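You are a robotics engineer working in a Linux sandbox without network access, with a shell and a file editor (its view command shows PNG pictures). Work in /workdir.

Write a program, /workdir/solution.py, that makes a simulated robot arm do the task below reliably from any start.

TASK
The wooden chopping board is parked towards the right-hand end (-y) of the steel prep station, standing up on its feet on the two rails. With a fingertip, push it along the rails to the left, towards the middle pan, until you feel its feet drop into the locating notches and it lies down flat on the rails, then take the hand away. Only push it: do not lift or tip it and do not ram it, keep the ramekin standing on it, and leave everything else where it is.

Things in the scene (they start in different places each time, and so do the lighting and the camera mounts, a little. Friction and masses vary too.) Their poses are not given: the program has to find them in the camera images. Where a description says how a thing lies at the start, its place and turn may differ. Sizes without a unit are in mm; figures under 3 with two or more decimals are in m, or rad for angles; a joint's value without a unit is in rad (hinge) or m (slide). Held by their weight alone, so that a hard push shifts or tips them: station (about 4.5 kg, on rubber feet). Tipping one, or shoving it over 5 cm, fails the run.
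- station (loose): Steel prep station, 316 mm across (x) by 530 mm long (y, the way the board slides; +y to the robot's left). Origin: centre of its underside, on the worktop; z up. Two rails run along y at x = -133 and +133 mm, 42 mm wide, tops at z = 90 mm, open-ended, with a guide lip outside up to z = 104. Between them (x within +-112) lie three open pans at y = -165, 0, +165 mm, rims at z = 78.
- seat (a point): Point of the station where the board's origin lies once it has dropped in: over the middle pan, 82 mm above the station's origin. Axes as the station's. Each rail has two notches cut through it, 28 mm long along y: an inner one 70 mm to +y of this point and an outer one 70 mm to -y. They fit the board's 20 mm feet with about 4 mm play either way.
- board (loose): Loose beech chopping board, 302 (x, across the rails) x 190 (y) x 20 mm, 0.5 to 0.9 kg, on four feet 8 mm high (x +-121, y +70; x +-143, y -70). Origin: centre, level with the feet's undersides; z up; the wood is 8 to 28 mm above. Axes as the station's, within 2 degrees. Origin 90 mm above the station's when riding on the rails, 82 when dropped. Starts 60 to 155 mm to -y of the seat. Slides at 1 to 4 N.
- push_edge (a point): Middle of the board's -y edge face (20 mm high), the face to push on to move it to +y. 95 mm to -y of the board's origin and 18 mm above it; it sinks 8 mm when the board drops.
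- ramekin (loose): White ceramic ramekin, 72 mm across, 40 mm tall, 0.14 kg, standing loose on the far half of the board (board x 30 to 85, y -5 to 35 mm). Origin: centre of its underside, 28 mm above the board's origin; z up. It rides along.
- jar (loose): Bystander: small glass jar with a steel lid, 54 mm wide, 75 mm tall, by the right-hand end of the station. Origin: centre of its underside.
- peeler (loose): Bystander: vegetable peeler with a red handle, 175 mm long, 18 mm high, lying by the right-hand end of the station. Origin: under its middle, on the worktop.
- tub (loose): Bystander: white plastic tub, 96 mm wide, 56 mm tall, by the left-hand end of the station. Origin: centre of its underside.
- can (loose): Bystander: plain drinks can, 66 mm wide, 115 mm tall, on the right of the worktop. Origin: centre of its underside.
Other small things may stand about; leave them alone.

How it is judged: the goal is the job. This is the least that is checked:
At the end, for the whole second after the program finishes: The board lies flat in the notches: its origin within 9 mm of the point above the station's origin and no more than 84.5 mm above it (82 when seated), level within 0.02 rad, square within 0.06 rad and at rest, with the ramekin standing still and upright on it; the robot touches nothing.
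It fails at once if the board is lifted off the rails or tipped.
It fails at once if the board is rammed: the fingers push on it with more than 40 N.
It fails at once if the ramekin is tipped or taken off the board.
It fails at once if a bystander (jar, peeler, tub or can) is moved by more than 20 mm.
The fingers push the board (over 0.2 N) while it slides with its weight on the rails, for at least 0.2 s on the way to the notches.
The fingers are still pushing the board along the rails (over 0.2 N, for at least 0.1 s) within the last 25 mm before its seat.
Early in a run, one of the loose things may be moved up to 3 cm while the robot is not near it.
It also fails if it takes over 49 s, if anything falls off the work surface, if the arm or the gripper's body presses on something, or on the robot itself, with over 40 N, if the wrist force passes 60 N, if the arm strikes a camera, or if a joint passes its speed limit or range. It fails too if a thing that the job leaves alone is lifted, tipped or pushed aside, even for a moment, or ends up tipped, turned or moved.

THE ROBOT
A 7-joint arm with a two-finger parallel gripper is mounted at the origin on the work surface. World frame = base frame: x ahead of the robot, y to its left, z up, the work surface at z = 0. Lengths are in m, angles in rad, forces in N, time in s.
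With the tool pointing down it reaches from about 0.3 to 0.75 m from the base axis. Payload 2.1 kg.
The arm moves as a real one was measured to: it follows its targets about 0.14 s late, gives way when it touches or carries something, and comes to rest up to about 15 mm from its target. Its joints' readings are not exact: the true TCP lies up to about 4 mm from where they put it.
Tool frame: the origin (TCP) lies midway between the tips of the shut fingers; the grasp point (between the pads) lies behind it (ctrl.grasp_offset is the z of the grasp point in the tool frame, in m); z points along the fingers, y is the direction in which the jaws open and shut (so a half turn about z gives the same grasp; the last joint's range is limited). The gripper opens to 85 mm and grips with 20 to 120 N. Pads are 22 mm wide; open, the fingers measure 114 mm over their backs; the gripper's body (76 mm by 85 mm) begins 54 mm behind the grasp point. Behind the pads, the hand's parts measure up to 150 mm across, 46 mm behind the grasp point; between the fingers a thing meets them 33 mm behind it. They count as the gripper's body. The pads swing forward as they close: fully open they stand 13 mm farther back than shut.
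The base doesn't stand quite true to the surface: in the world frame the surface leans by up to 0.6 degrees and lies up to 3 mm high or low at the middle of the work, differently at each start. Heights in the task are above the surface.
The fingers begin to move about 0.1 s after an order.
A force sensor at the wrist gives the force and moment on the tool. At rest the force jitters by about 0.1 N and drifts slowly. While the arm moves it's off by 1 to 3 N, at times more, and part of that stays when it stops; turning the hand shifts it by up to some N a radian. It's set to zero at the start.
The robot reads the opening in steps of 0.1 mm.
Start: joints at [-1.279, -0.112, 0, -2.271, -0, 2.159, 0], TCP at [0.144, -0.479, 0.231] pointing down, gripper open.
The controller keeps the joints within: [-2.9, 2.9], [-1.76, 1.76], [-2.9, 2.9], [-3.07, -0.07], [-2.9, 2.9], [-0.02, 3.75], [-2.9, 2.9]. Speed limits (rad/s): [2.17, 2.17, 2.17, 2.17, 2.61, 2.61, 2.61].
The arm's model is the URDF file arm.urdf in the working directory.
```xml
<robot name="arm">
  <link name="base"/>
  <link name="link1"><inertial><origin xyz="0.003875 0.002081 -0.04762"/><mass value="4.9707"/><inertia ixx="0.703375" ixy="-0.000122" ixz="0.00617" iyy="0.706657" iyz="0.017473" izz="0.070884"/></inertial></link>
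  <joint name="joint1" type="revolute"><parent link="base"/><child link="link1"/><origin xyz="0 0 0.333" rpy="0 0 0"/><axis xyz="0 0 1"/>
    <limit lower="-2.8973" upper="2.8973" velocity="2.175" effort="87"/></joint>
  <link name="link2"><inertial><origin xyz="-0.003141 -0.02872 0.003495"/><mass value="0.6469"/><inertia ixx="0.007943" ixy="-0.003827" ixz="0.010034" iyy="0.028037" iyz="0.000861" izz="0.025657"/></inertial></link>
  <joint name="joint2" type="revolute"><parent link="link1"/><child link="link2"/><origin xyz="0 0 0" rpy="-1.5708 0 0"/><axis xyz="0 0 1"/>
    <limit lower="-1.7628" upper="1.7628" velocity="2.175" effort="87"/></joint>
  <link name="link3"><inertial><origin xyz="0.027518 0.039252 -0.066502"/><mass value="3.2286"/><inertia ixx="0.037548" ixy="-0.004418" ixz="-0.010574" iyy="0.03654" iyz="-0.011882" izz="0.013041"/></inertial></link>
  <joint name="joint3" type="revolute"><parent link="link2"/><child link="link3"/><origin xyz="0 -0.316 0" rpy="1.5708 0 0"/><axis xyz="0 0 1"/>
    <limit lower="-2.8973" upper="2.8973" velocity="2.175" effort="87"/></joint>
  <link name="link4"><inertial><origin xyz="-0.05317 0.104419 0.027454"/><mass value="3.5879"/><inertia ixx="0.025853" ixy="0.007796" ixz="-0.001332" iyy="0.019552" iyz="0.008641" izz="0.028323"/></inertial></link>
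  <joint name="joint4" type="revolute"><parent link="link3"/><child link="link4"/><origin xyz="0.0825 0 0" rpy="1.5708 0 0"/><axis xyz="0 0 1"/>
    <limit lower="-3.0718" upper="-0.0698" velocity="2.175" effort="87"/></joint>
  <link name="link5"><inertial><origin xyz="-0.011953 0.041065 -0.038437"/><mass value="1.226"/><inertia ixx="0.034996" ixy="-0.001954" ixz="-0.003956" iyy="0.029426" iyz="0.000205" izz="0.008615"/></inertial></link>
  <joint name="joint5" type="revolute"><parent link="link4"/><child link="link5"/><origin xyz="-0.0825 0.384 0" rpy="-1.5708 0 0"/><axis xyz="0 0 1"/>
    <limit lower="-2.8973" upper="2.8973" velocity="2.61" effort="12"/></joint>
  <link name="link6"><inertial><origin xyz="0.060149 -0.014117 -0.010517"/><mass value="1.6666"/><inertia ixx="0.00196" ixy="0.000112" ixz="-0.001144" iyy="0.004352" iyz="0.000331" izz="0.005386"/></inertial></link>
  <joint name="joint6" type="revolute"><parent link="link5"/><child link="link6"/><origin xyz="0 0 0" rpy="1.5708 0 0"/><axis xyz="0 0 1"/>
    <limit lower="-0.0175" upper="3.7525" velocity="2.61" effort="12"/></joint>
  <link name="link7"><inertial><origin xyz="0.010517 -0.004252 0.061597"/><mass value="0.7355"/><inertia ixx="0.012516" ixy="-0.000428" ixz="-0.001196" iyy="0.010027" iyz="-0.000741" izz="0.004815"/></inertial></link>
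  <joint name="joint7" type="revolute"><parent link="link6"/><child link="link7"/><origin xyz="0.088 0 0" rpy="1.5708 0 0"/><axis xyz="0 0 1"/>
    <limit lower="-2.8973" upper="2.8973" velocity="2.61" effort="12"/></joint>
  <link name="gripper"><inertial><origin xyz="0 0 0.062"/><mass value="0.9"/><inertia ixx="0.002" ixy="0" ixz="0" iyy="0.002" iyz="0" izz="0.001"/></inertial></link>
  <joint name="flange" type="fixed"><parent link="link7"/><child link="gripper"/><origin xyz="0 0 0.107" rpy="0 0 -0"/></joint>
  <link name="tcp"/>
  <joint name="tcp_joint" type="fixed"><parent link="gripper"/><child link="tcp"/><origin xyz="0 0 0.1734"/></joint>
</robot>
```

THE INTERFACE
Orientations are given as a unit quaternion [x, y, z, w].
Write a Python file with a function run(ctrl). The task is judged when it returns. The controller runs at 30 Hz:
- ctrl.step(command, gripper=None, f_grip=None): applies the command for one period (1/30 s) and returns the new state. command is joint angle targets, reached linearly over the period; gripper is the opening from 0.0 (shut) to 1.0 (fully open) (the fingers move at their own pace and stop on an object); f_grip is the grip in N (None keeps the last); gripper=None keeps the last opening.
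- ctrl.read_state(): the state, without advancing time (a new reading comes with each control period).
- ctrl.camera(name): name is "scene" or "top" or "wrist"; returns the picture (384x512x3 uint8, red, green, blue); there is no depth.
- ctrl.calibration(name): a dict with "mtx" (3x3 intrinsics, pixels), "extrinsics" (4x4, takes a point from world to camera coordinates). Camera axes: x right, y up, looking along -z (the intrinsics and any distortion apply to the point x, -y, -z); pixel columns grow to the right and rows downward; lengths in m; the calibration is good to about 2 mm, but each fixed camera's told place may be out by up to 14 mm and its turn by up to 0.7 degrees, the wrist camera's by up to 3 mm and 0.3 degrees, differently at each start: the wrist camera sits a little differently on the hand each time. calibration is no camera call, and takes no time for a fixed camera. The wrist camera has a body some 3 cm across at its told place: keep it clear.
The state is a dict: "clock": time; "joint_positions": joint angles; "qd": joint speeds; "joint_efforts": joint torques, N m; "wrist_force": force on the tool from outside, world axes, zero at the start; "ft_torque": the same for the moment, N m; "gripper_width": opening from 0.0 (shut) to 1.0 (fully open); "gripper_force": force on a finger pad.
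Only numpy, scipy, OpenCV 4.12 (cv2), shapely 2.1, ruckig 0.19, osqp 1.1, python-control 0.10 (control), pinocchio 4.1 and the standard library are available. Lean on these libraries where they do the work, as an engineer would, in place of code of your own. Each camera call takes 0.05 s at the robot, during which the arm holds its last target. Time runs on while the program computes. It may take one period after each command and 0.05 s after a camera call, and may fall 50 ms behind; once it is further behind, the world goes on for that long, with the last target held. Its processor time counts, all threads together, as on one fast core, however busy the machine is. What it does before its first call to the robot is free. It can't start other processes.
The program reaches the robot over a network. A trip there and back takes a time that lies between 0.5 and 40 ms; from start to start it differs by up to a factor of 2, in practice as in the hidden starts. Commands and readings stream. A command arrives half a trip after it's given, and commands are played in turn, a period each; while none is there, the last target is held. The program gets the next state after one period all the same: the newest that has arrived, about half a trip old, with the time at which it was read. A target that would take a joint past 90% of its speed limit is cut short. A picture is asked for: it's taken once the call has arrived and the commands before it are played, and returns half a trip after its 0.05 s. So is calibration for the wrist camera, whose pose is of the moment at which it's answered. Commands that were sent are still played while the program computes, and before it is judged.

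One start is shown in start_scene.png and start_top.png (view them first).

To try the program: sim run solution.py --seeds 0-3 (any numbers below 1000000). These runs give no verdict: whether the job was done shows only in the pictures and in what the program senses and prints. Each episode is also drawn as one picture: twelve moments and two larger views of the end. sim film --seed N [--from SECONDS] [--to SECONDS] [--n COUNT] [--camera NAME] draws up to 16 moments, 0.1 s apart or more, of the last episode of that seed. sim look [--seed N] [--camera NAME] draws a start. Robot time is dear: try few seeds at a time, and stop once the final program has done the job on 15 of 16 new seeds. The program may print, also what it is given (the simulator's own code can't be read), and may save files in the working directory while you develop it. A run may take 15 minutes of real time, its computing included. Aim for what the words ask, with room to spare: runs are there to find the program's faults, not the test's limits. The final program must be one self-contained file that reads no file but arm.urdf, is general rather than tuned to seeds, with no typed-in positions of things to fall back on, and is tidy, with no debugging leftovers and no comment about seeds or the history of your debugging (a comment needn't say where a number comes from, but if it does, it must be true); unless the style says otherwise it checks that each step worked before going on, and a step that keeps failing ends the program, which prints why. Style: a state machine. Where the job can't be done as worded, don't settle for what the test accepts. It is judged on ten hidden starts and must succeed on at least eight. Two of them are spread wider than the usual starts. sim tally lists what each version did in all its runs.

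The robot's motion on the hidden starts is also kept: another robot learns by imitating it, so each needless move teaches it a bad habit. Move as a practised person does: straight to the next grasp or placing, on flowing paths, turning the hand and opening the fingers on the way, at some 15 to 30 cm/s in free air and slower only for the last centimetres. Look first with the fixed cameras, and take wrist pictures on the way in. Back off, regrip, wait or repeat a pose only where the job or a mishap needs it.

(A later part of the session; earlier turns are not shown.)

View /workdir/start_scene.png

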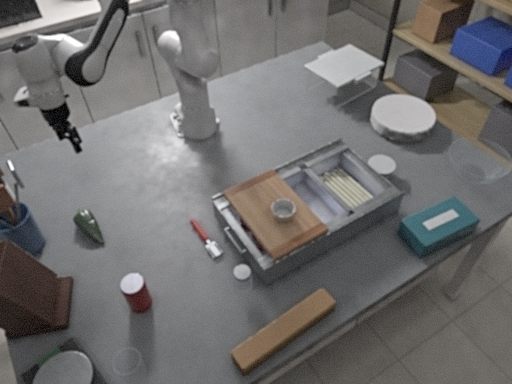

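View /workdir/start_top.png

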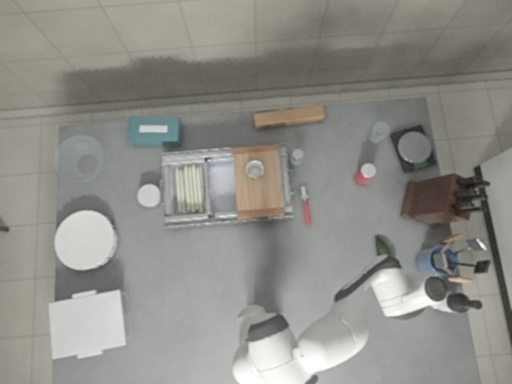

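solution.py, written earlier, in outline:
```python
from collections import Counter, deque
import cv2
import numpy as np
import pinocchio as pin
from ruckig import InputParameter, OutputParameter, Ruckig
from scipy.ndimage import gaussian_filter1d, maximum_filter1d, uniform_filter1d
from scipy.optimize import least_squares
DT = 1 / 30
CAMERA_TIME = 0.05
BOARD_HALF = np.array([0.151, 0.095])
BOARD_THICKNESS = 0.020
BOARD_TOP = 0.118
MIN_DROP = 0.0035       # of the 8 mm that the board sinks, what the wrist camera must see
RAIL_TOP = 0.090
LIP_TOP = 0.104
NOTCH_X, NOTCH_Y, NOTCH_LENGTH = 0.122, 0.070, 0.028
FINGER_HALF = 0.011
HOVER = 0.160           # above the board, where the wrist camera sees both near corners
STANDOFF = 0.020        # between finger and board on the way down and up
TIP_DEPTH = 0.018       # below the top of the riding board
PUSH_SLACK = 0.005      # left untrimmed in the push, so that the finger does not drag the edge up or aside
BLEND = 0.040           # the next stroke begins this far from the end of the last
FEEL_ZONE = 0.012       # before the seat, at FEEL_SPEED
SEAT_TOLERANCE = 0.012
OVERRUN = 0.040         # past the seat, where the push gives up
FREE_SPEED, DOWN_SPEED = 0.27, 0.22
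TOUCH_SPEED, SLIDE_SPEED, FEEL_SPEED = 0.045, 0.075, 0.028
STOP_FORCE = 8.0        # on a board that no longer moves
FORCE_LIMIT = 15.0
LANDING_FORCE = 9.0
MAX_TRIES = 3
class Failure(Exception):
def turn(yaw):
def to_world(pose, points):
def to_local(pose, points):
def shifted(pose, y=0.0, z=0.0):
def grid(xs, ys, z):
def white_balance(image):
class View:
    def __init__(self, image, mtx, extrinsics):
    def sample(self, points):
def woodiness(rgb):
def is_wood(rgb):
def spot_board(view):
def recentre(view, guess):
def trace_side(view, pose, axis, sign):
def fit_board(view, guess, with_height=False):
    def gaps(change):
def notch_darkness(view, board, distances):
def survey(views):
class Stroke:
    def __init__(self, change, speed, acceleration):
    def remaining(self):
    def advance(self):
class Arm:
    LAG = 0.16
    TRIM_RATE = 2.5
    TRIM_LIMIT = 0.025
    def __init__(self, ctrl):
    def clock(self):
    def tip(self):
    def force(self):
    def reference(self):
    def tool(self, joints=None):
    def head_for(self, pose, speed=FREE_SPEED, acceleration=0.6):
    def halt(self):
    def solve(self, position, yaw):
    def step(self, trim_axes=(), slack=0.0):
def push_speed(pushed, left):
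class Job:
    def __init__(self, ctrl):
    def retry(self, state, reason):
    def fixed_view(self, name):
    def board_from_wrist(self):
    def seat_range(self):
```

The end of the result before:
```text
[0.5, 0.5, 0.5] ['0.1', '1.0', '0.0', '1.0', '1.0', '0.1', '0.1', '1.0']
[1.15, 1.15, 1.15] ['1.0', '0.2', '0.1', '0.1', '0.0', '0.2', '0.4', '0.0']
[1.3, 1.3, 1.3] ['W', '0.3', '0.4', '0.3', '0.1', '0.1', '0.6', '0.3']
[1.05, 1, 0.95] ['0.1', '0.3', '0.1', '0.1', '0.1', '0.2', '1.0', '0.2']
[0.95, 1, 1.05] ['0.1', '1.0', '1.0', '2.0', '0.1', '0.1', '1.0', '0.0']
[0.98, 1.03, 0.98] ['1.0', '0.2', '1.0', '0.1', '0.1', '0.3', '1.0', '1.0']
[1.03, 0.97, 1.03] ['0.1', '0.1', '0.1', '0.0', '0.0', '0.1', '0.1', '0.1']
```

```bash
cd /workdir; sim run solution.py --seeds 100-107 | tee dev/a.txt | grep -v " s  "
cat > dev/ends.py <<'E'
import sys,re,cv2,numpy as np
F=re.findall(r'picture: (\S+)',open(sys.argv[1]).read());T=[]
for f in F:
    a=cv2.imread(f);T.append(np.hstack([np.vstack([a[:225,:300],a[450:675,900:]]),a[675:,:600]]))
cv2.imwrite('dev/s.png',np.vstack([np.hstack(T[i:i+2]) for i in range(0,len(T),2)]))
E
python3 dev/ends.py dev/a.txt
```

View /workdir/dev/s.png

```text
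seed 100: ran (10.16 s)
  peaks (forces smoothed over 0.04 s; joint_speed as a share of its limit): {'wrist_N': 9.51, 'joint_speed': 0.38}
  printed:
    Felt the board stop after 102 mm, at 8.4 N
    The board lies 6.9 mm lower than it rode
    Done: the board is in the notches
seed 101: ran (9.82 s)
  peaks (forces smoothed over 0.04 s; joint_speed as a share of its limit): {'wrist_N': 9.58, 'joint_speed': 0.27}
  printed:
    Felt the board stop after 72 mm, at 8.3 N
    The board lies 7.1 mm lower than it rode
    Done: the board is in the notches
seed 102: ran (9.57 s)
  peaks (forces smoothed over 0.04 s; joint_speed as a share of its limit): {'wrist_N': 10.05, 'joint_speed': 0.33}
  printed:
    Felt the board stop after 112 mm, at 8.3 N
    The board lies 5.1 mm lower than it rode
    Done: the board is in the notches
seed 103: ran (10.96 s)
  peaks (forces smoothed over 0.04 s; joint_speed as a share of its limit): {'wrist_N': 10.26, 'joint_speed': 0.41}
  printed:
    Felt the board stop after 149 mm, at 8.3 N
    The board lies 7.1 mm lower than it rode
    Done: the board is in the notches
seed 104: ran (9.72 s)
  peaks (forces smoothed over 0.04 s; joint_speed as a share of its limit): {'wrist_N': 9.6, 'joint_speed': 0.36}
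  printed:
    Felt the board stop after 88 mm, at 8.5 N
    The board lies 7.1 mm lower than it rode
    Done: the board is in the notches
seed 105: ran (10.92 s)
  peaks (forces smoothed over 0.04 s; joint_speed as a share of its limit): {'wrist_N': 8.82, 'joint_speed': 0.28}
  printed:
    Felt the board stop after 137 mm, at 8.1 N
    The board lies 7.0 mm lower than it rode
    Done: the board is in the notches
seed 106: ran (10.47 s)
  peaks (forces smoothed over 0.04 s; joint_speed as a share of its limit): {'wrist_N': 9.88, 'joint_speed': 0.3}
  printed:
    Felt the board stop after 144 mm, at 8.3 N
    The board lies 6.4 mm lower than it rode
    Done: the board is in the notches
seed 107: ran (11.07 s)
  peaks (forces smoothed over 0.04 s; joint_speed as a share of its limit): {'wrist_N': 8.92, 'joint_speed': 0.27}
  printed:
    Felt the board stop after 150 mm, at 8.2 N
    The board lies 7.5 mm lower than it rode
    Done: the board is in the notches
seed 100 drawn, picture: /workdir/pics/film_22_100.png
seed 101 drawn, picture: /workdir/pics/film_22_101.png
seed 102 drawn, picture: /workdir/pics/film_22_102.png
seed 103 drawn, picture: /workdir/pics/film_22_103.png
seed 104 drawn, picture: /workdir/pics/film_22_104.png
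seed 105 drawn, picture: /workdir/pics/film_22_105.png
seed 106 drawn, picture: /workdir/pics/film_22_106.png
seed 107 drawn, picture: /workdir/pics/film_22_107.png
8 run
```

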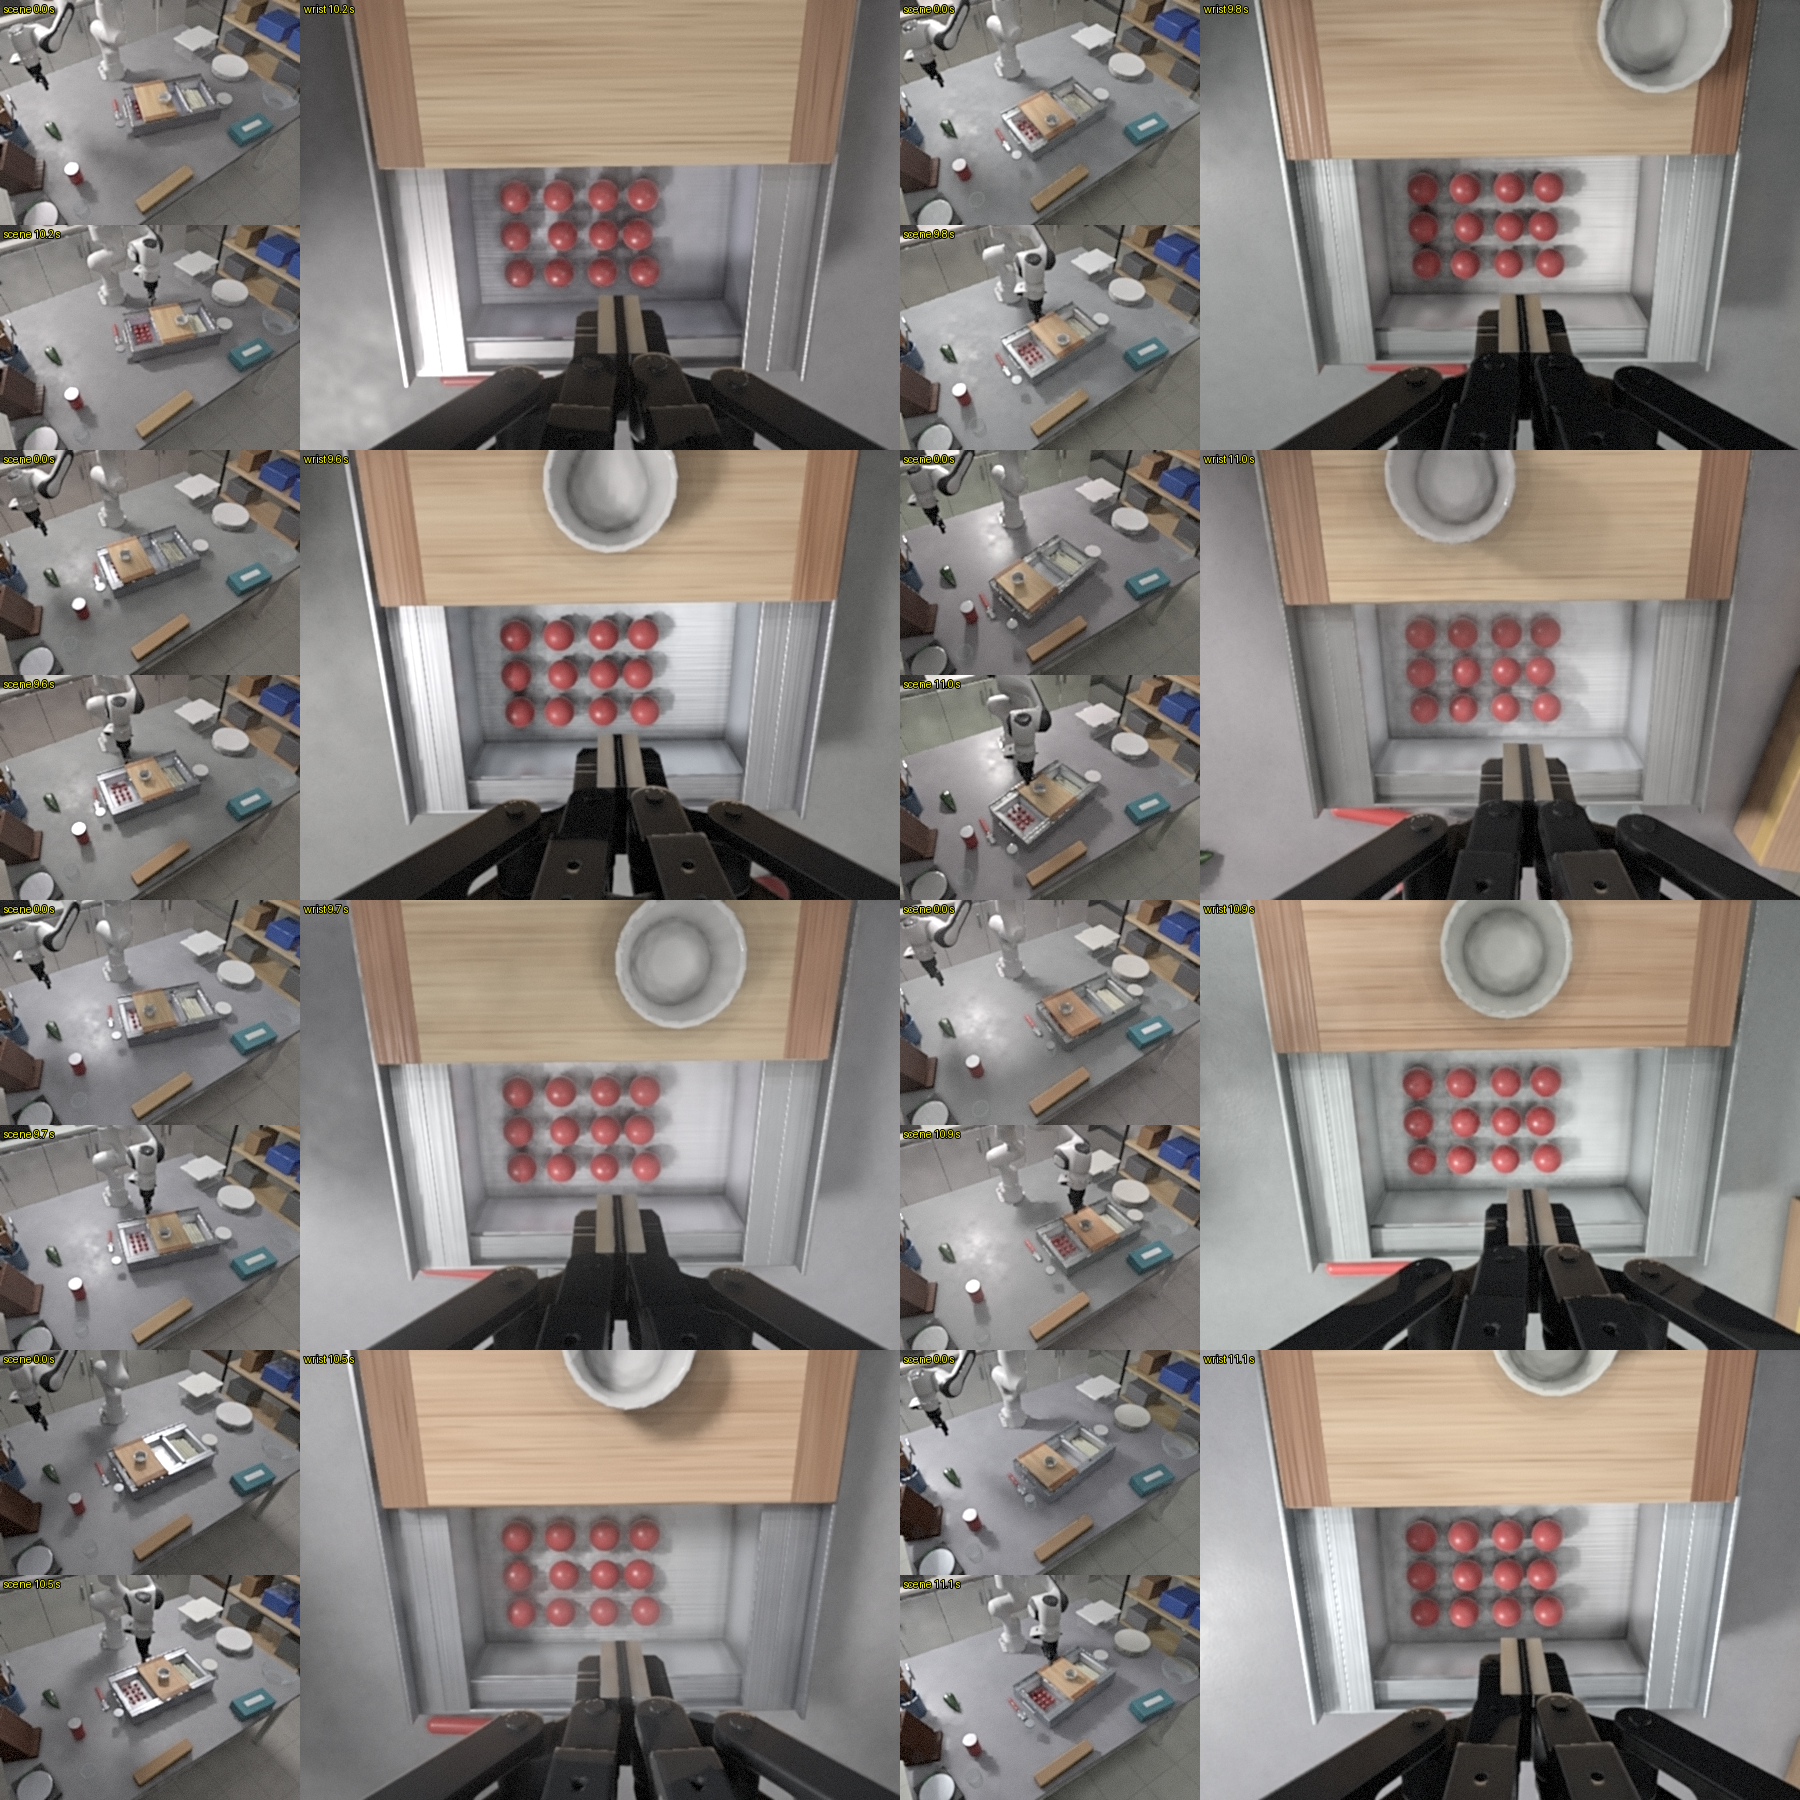

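```bash
cd /workdir; f=$(sim film --seed 105 --from 2.8 --to 9.2 --n 12 --camera wrist | grep -o '/workdir/pics/\S*'); cp $f dev/p.png
for s in 104 $(seq 300 339); do for c in top scene; do echo $s $c $(sim look --seed $s --camera $c | cut -d' ' -f2); done; done > dev/looks.txt
cat > dev/hue.py <<'E'
import sys;sys.path.insert(0,'/workdir')
from solution import *
o=[]
for l in open('dev/looks.txt'):
    s,c,f=l.split();im=cv2.imread(f)[...,::-1];a=cv2.GaussianBlur(im*white_balance(im),(0,0),1)[135:270,140:390]
    m=cv2.erode((((a[...,0]-a[...,2])/a[...,0]>.2)&(a[...,0]-a[...,1]>5)).astype(np.uint8),np.ones((11,11)))>0
    w=woodiness(a)/(a[...,0]+10);bg=cv2.dilate(m.astype(np.uint8),np.ones((41,41)))==0
    o.append((round(float(np.percentile(w[m],20)),3),round(float(np.percentile(w[bg],95)),3),s,c))
print(sorted(o)[:10],sorted(o)[-1],max(x[1] for x in o))
for s in range(100,108):
    im=cv2.imread(f'pics/film_22_{s}.png')[675:,:600,::-1];a=(im*white_balance(im))[115:145,130:300];print(s,np.percentile(woodiness(a)/(a[...,0]+10),[5,50]).round(3),a.mean((0,1)).round())
E
python3 dev/hue.py
```

View /workdir/dev/p.png

```text
[(0.084, 0.002, '300', 'top'), (0.089, -0.0, '331', 'top'), (0.092, 0.002, '300', 'scene'), (0.094, 0.024, '326', 'scene'), (0.095, 0.001, '321', 'top'), (0.097, -0.001, '313', 'top'), (0.098, -0.001, '314', 'scene'), (0.098, -0.001, '331', 'scene'), (0.099, -0.001, '303', 'top'), (0.099, 0.003, '336', 'scene')] (0.156, 0.001, '310', 'scene') 0.026
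100 [0.09  0.098] [181. 162. 134.]
101 [0.098 0.109] [199. 176. 150.]
102 [0.098 0.11 ] [199. 176. 149.]
103 [0.091 0.101] [195. 174. 146.]
104 [0.085 0.097] [180. 161. 134.]
105 [0.146 0.167] [186. 154. 130.]
106 [0.112 0.12 ] [214. 188. 159.]
107 [0.103 0.112] [218. 192. 162.]
```

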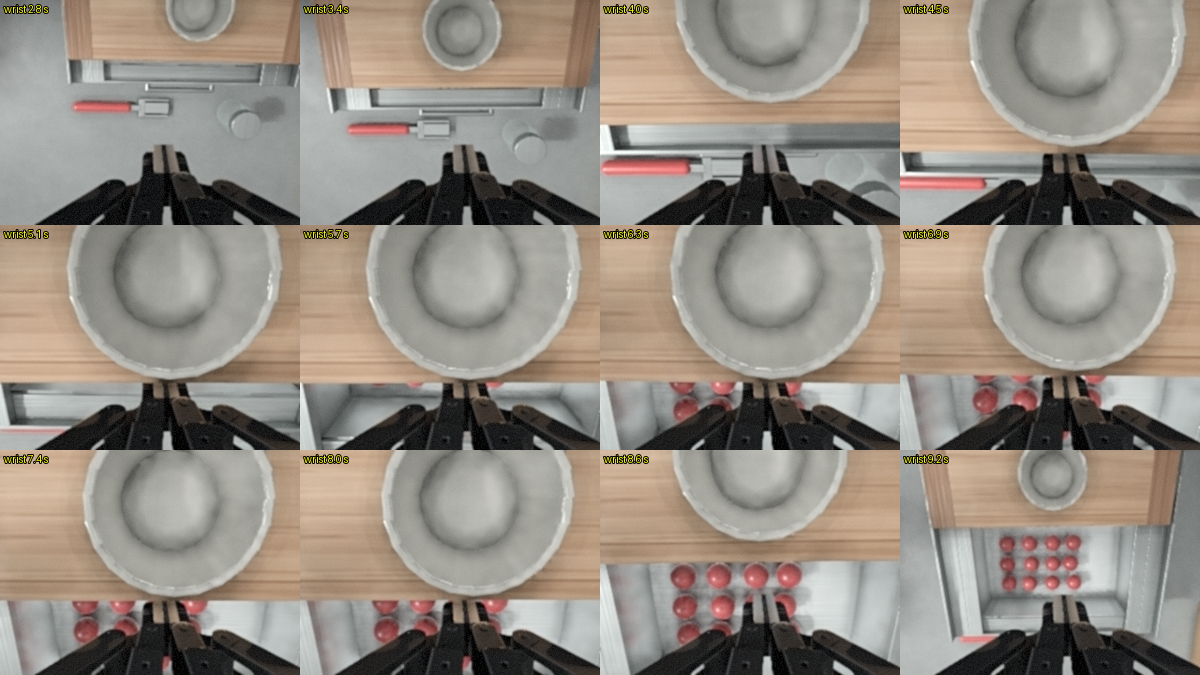

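```bash
cd /workdir; sim run solution.py --seeds 108-115 | tee dev/b.txt | grep -v -e " s  " -e drawn -e printed; python3 dev/ends.py dev/b.txt; sim tally | tail -8; sed -n 1,55p solution.py; grep -n -i -e dbg -e seed -e pickle -e "open(" solution.py
```

View /workdir/dev/s.png

```text
seed 108: ran (10.41 s)
  peaks (forces smoothed over 0.04 s; joint_speed as a share of its limit): {'wrist_N': 9.2, 'joint_speed': 0.32}
    Felt the board stop after 152 mm, at 8.2 N
    The board lies 5.8 mm lower than it rode
    Done: the board is in the notches
seed 109: ran (10.48 s)
  peaks (forces smoothed over 0.04 s; joint_speed as a share of its limit): {'wrist_N': 9.45, 'joint_speed': 0.33}
    Felt the board stop after 138 mm, at 8.2 N
    The board lies 9.6 mm lower than it rode
    Done: the board is in the notches
seed 110: ran (9.78 s)
  peaks (forces smoothed over 0.04 s; joint_speed as a share of its limit): {'wrist_N': 9.36, 'joint_speed': 0.28}
    Felt the board stop after 75 mm, at 8.2 N
    The board lies 6.1 mm lower than it rode
    Done: the board is in the notches
seed 111: ran (10.22 s)
  peaks (forces smoothed over 0.04 s; joint_speed as a share of its limit): {'wrist_N': 9.59, 'joint_speed': 0.28}
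    Felt the board stop after 148 mm, at 8.1 N
    The board lies 7.7 mm lower than it rode
    Done: the board is in the notches
seed 112: ran (10.35 s)
  peaks (forces smoothed over 0.04 s; joint_speed as a share of its limit): {'wrist_N': 9.07, 'joint_speed': 0.39}
    Felt the board stop after 109 mm, at 8.0 N
    The board lies 6.3 mm lower than it rode
    Done: the board is in the notches
seed 113: ran (9.57 s)
  peaks (forces smoothed over 0.04 s; joint_speed as a share of its limit): {'wrist_N': 9.31, 'joint_speed': 0.28}
    Felt the board stop after 60 mm, at 8.4 N
    The board lies 5.7 mm lower than it rode
    Done: the board is in the notches
seed 114: ran (9.77 s)
  peaks (forces smoothed over 0.04 s; joint_speed as a share of its limit): {'wrist_N': 9.05, 'joint_speed': 0.32}
    Felt the board stop after 97 mm, at 8.1 N
    The board's drop could not be measured: going by where it stopped
    Done: the board is in the notches
seed 115: ran (10.72 s)
  peaks (forces smoothed over 0.04 s; joint_speed as a share of its limit): {'wrist_N': 10.19, 'joint_speed': 0.29}
    Felt the board stop after 145 mm, at 8.4 N
    The board lies 8.2 mm lower than it rode
    Done: the board is in the notches
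8 run
version 1, dev/grab.py: 4 runs, on seeds 0-3; peak wrist force 0 N, highest fall 0 mm, largest shift of a thing to be left alone 0 mm
version 2, dev/logged.py: 2 runs, on seeds 1-2; peak wrist force 10 N, highest fall 2 mm, largest shift of a thing to be left alone 0 mm
version 3, dev/logged.py: 4 runs, on seeds 10,14,21,25; peak wrist force 11 N, highest fall 2 mm, largest shift of a thing to be left alone 0 mm
version 4, dev/logged.py: 2 runs, on seeds 14,21; peak wrist force 9 N, highest fall 2 mm, largest shift of a thing to be left alone 0 mm
version 5, dev/logged.py: 1 runs, on seeds 24; peak wrist force 28 N, highest fall 3 mm, largest shift of a thing to be left alone 0 mm
version 6, dev/logged.py: 1 runs, on seeds 19; peak wrist force 9 N, highest fall 2 mm, largest shift of a thing to be left alone 0 mm
version 7, solution.py as it stands: 16 runs, on seeds 100-115; peak wrist force 10 N, highest fall 3 mm, largest shift of a thing to be left alone 0 mm
"""Push the chopping board along the station's rails until it drops into its notches.

States: look -> approach -> aim -> descend -> push -> withdraw -> check.
If aim does not find the board it goes back to look; a finger that lands on something
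withdraws; if check finds the board still riding it goes back to descend.

A pose is the array (x, y, z, yaw). The board's pose is that of the middle of its top
face; the hand's is that of the fingertip, pointing down, with the yaw of the board it faces.
"""
from collections import Counter, deque

import cv2
import numpy as np
import pinocchio as pin
from ruckig import InputParameter, OutputParameter, Ruckig
from scipy.ndimage import gaussian_filter1d, maximum_filter1d, uniform_filter1d
from scipy.optimize import least_squares

DT = 1 / 30
CAMERA_TIME = 0.05

# The board and the station, m.
BOARD_HALF = np.array([0.151, 0.095])
BOARD_THICKNESS = 0.020
BOARD_TOP = 0.118
MIN_DROP = 0.0035       # of the 8 mm that the board sinks, what the wrist camera must see
RAIL_TOP = 0.090
LIP_TOP = 0.104
NOTCH_X, NOTCH_Y, NOTCH_LENGTH = 0.122, 0.070, 0.028

# The fingertip's path, m and m/s.
FINGER_HALF = 0.011
HOVER = 0.160           # above the board, where the wrist camera sees both near corners
STANDOFF = 0.020        # between finger and board on the way down and up
TIP_DEPTH = 0.018       # below the top of the riding board
PUSH_SLACK = 0.005      # left untrimmed in the push, so that the finger does not drag the edge up or aside
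BLEND = 0.040           # the next stroke begins this far from the end of the last
FEEL_ZONE = 0.012       # before the seat, at FEEL_SPEED
SEAT_TOLERANCE = 0.012
OVERRUN = 0.040         # past the seat, where the push gives up
FREE_SPEED, DOWN_SPEED = 0.27, 0.22
TOUCH_SPEED, SLIDE_SPEED, FEEL_SPEED = 0.045, 0.075, 0.028

# Forces, N.
STOP_FORCE = 8.0        # on a board that no longer moves
FORCE_LIMIT = 15.0
LANDING_FORCE = 9.0

MAX_TRIES = 3


class Failure(Exception):
    """The job cannot go on."""
```

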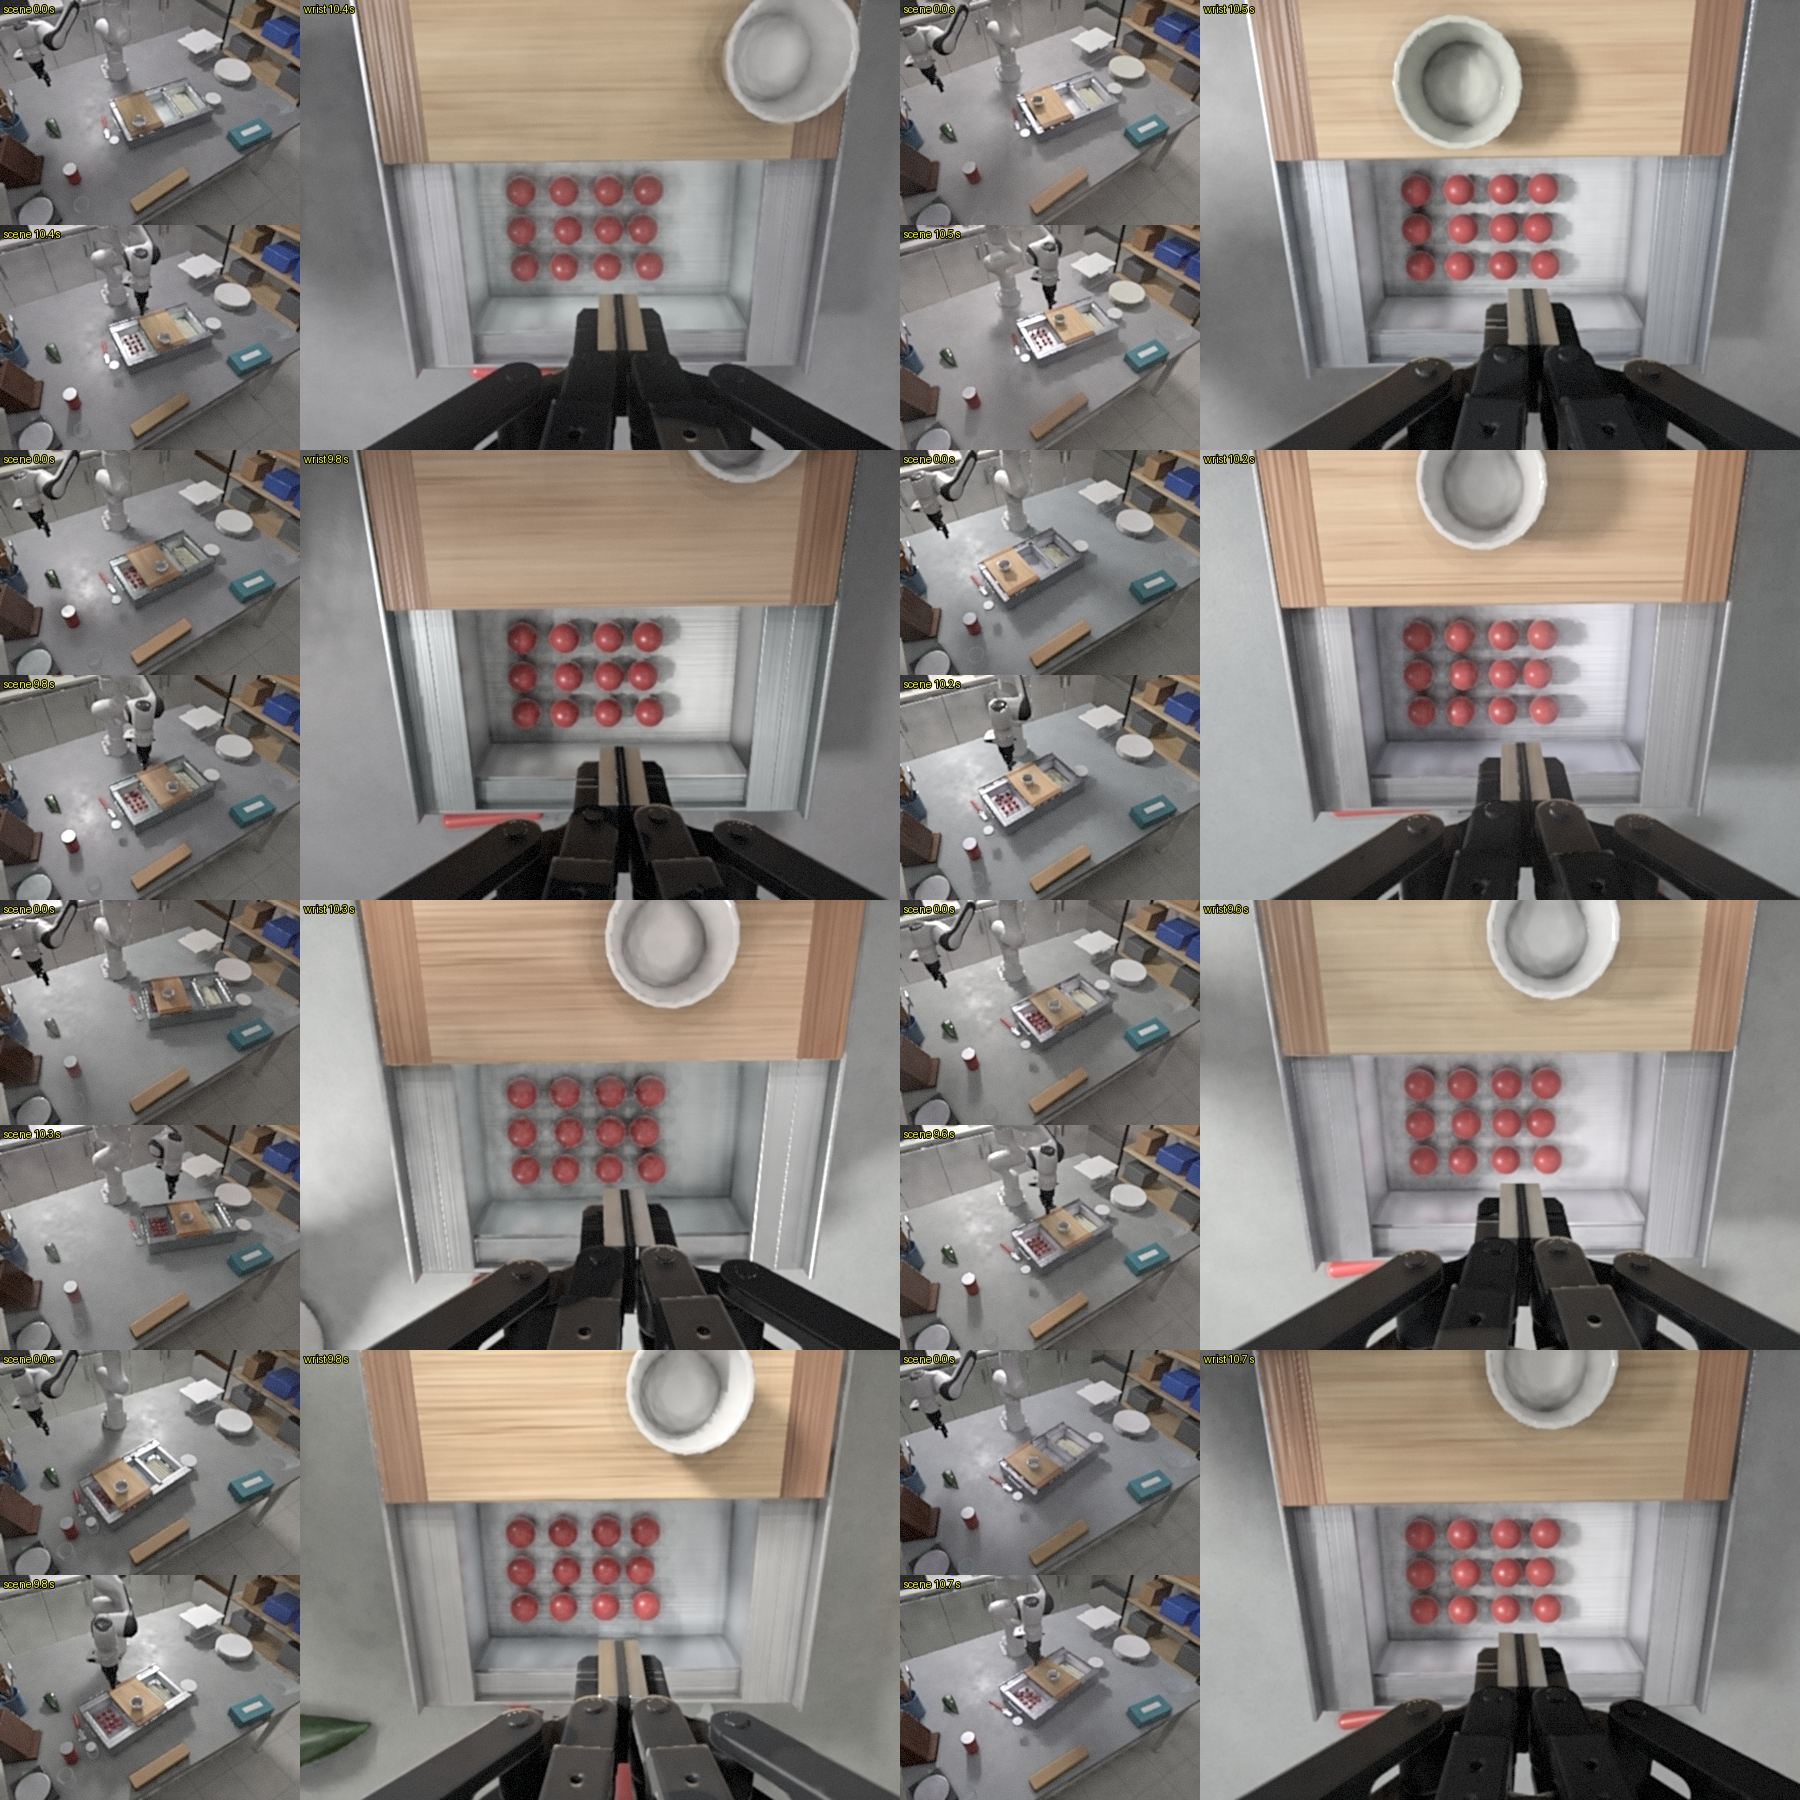

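```bash
cd /workdir; a=$(sim film --seed 109 --from 2.6 --to 8.8 --n 12 --camera wrist | grep -o '/workdir/pics/\S*'); b=$(sim film --seed 114 --from 2.1 --to 8.1 --n 12 --camera wrist | grep -o '/workdir/pics/\S*'); python3 -c "
import cv2,numpy as np;cv2.imwrite('dev/p.png',np.vstack([cv2.imread('$a'),cv2.imread('$b')]))"
```

View /workdir/dev/p.png

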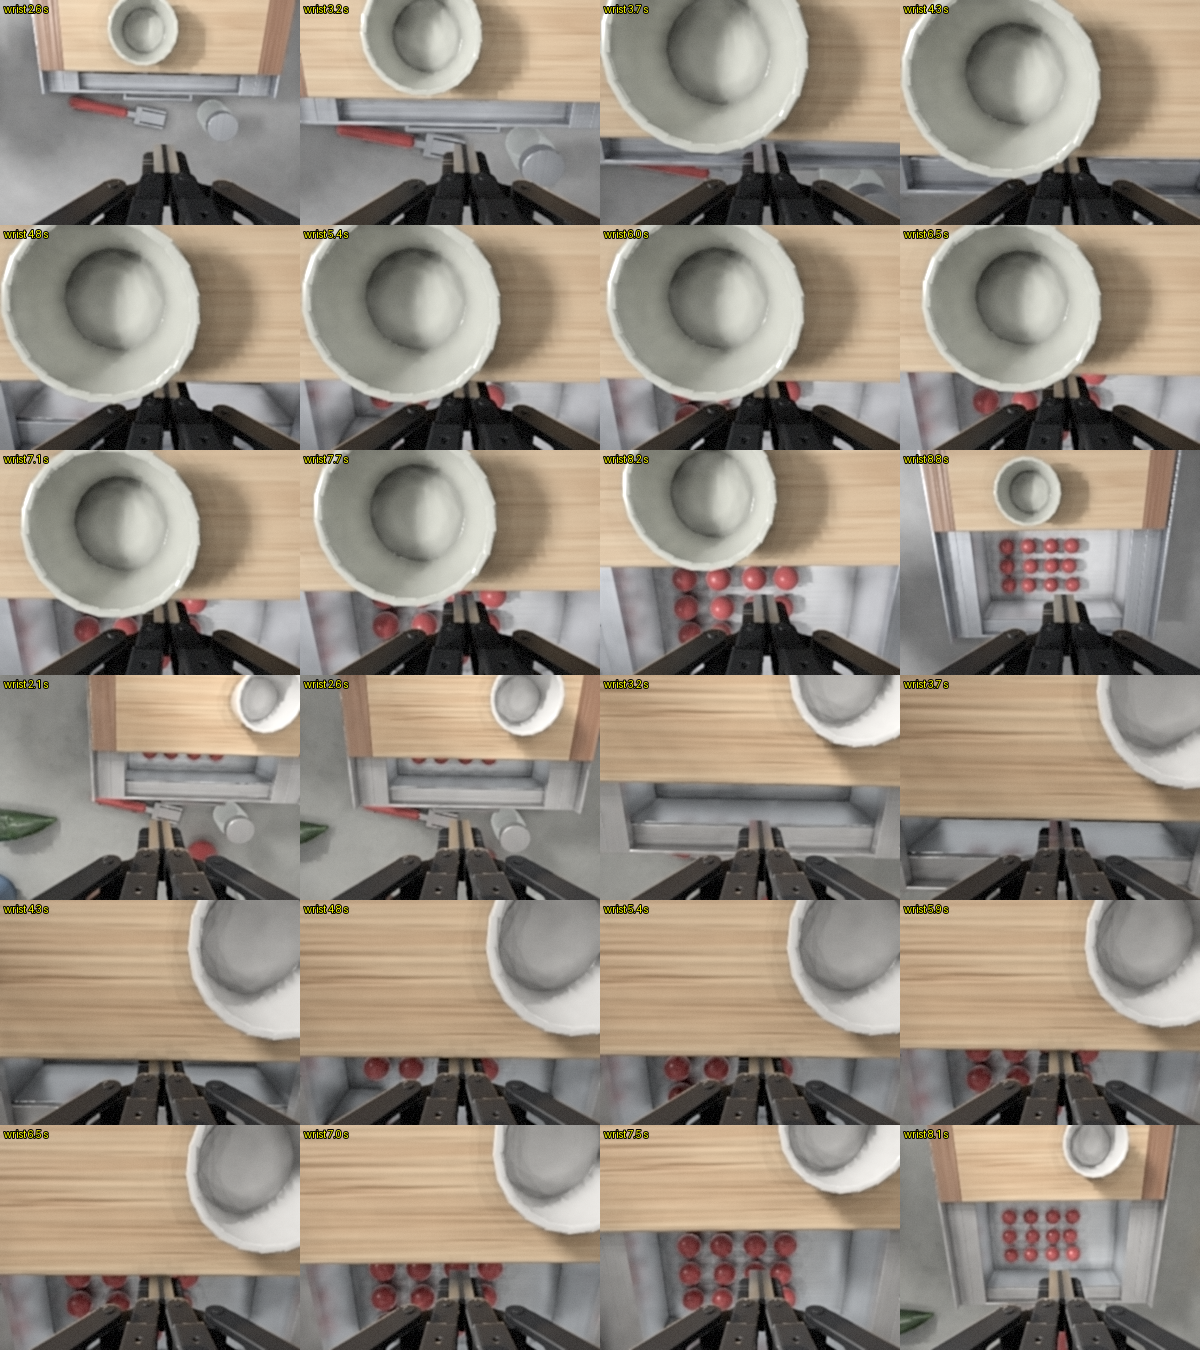

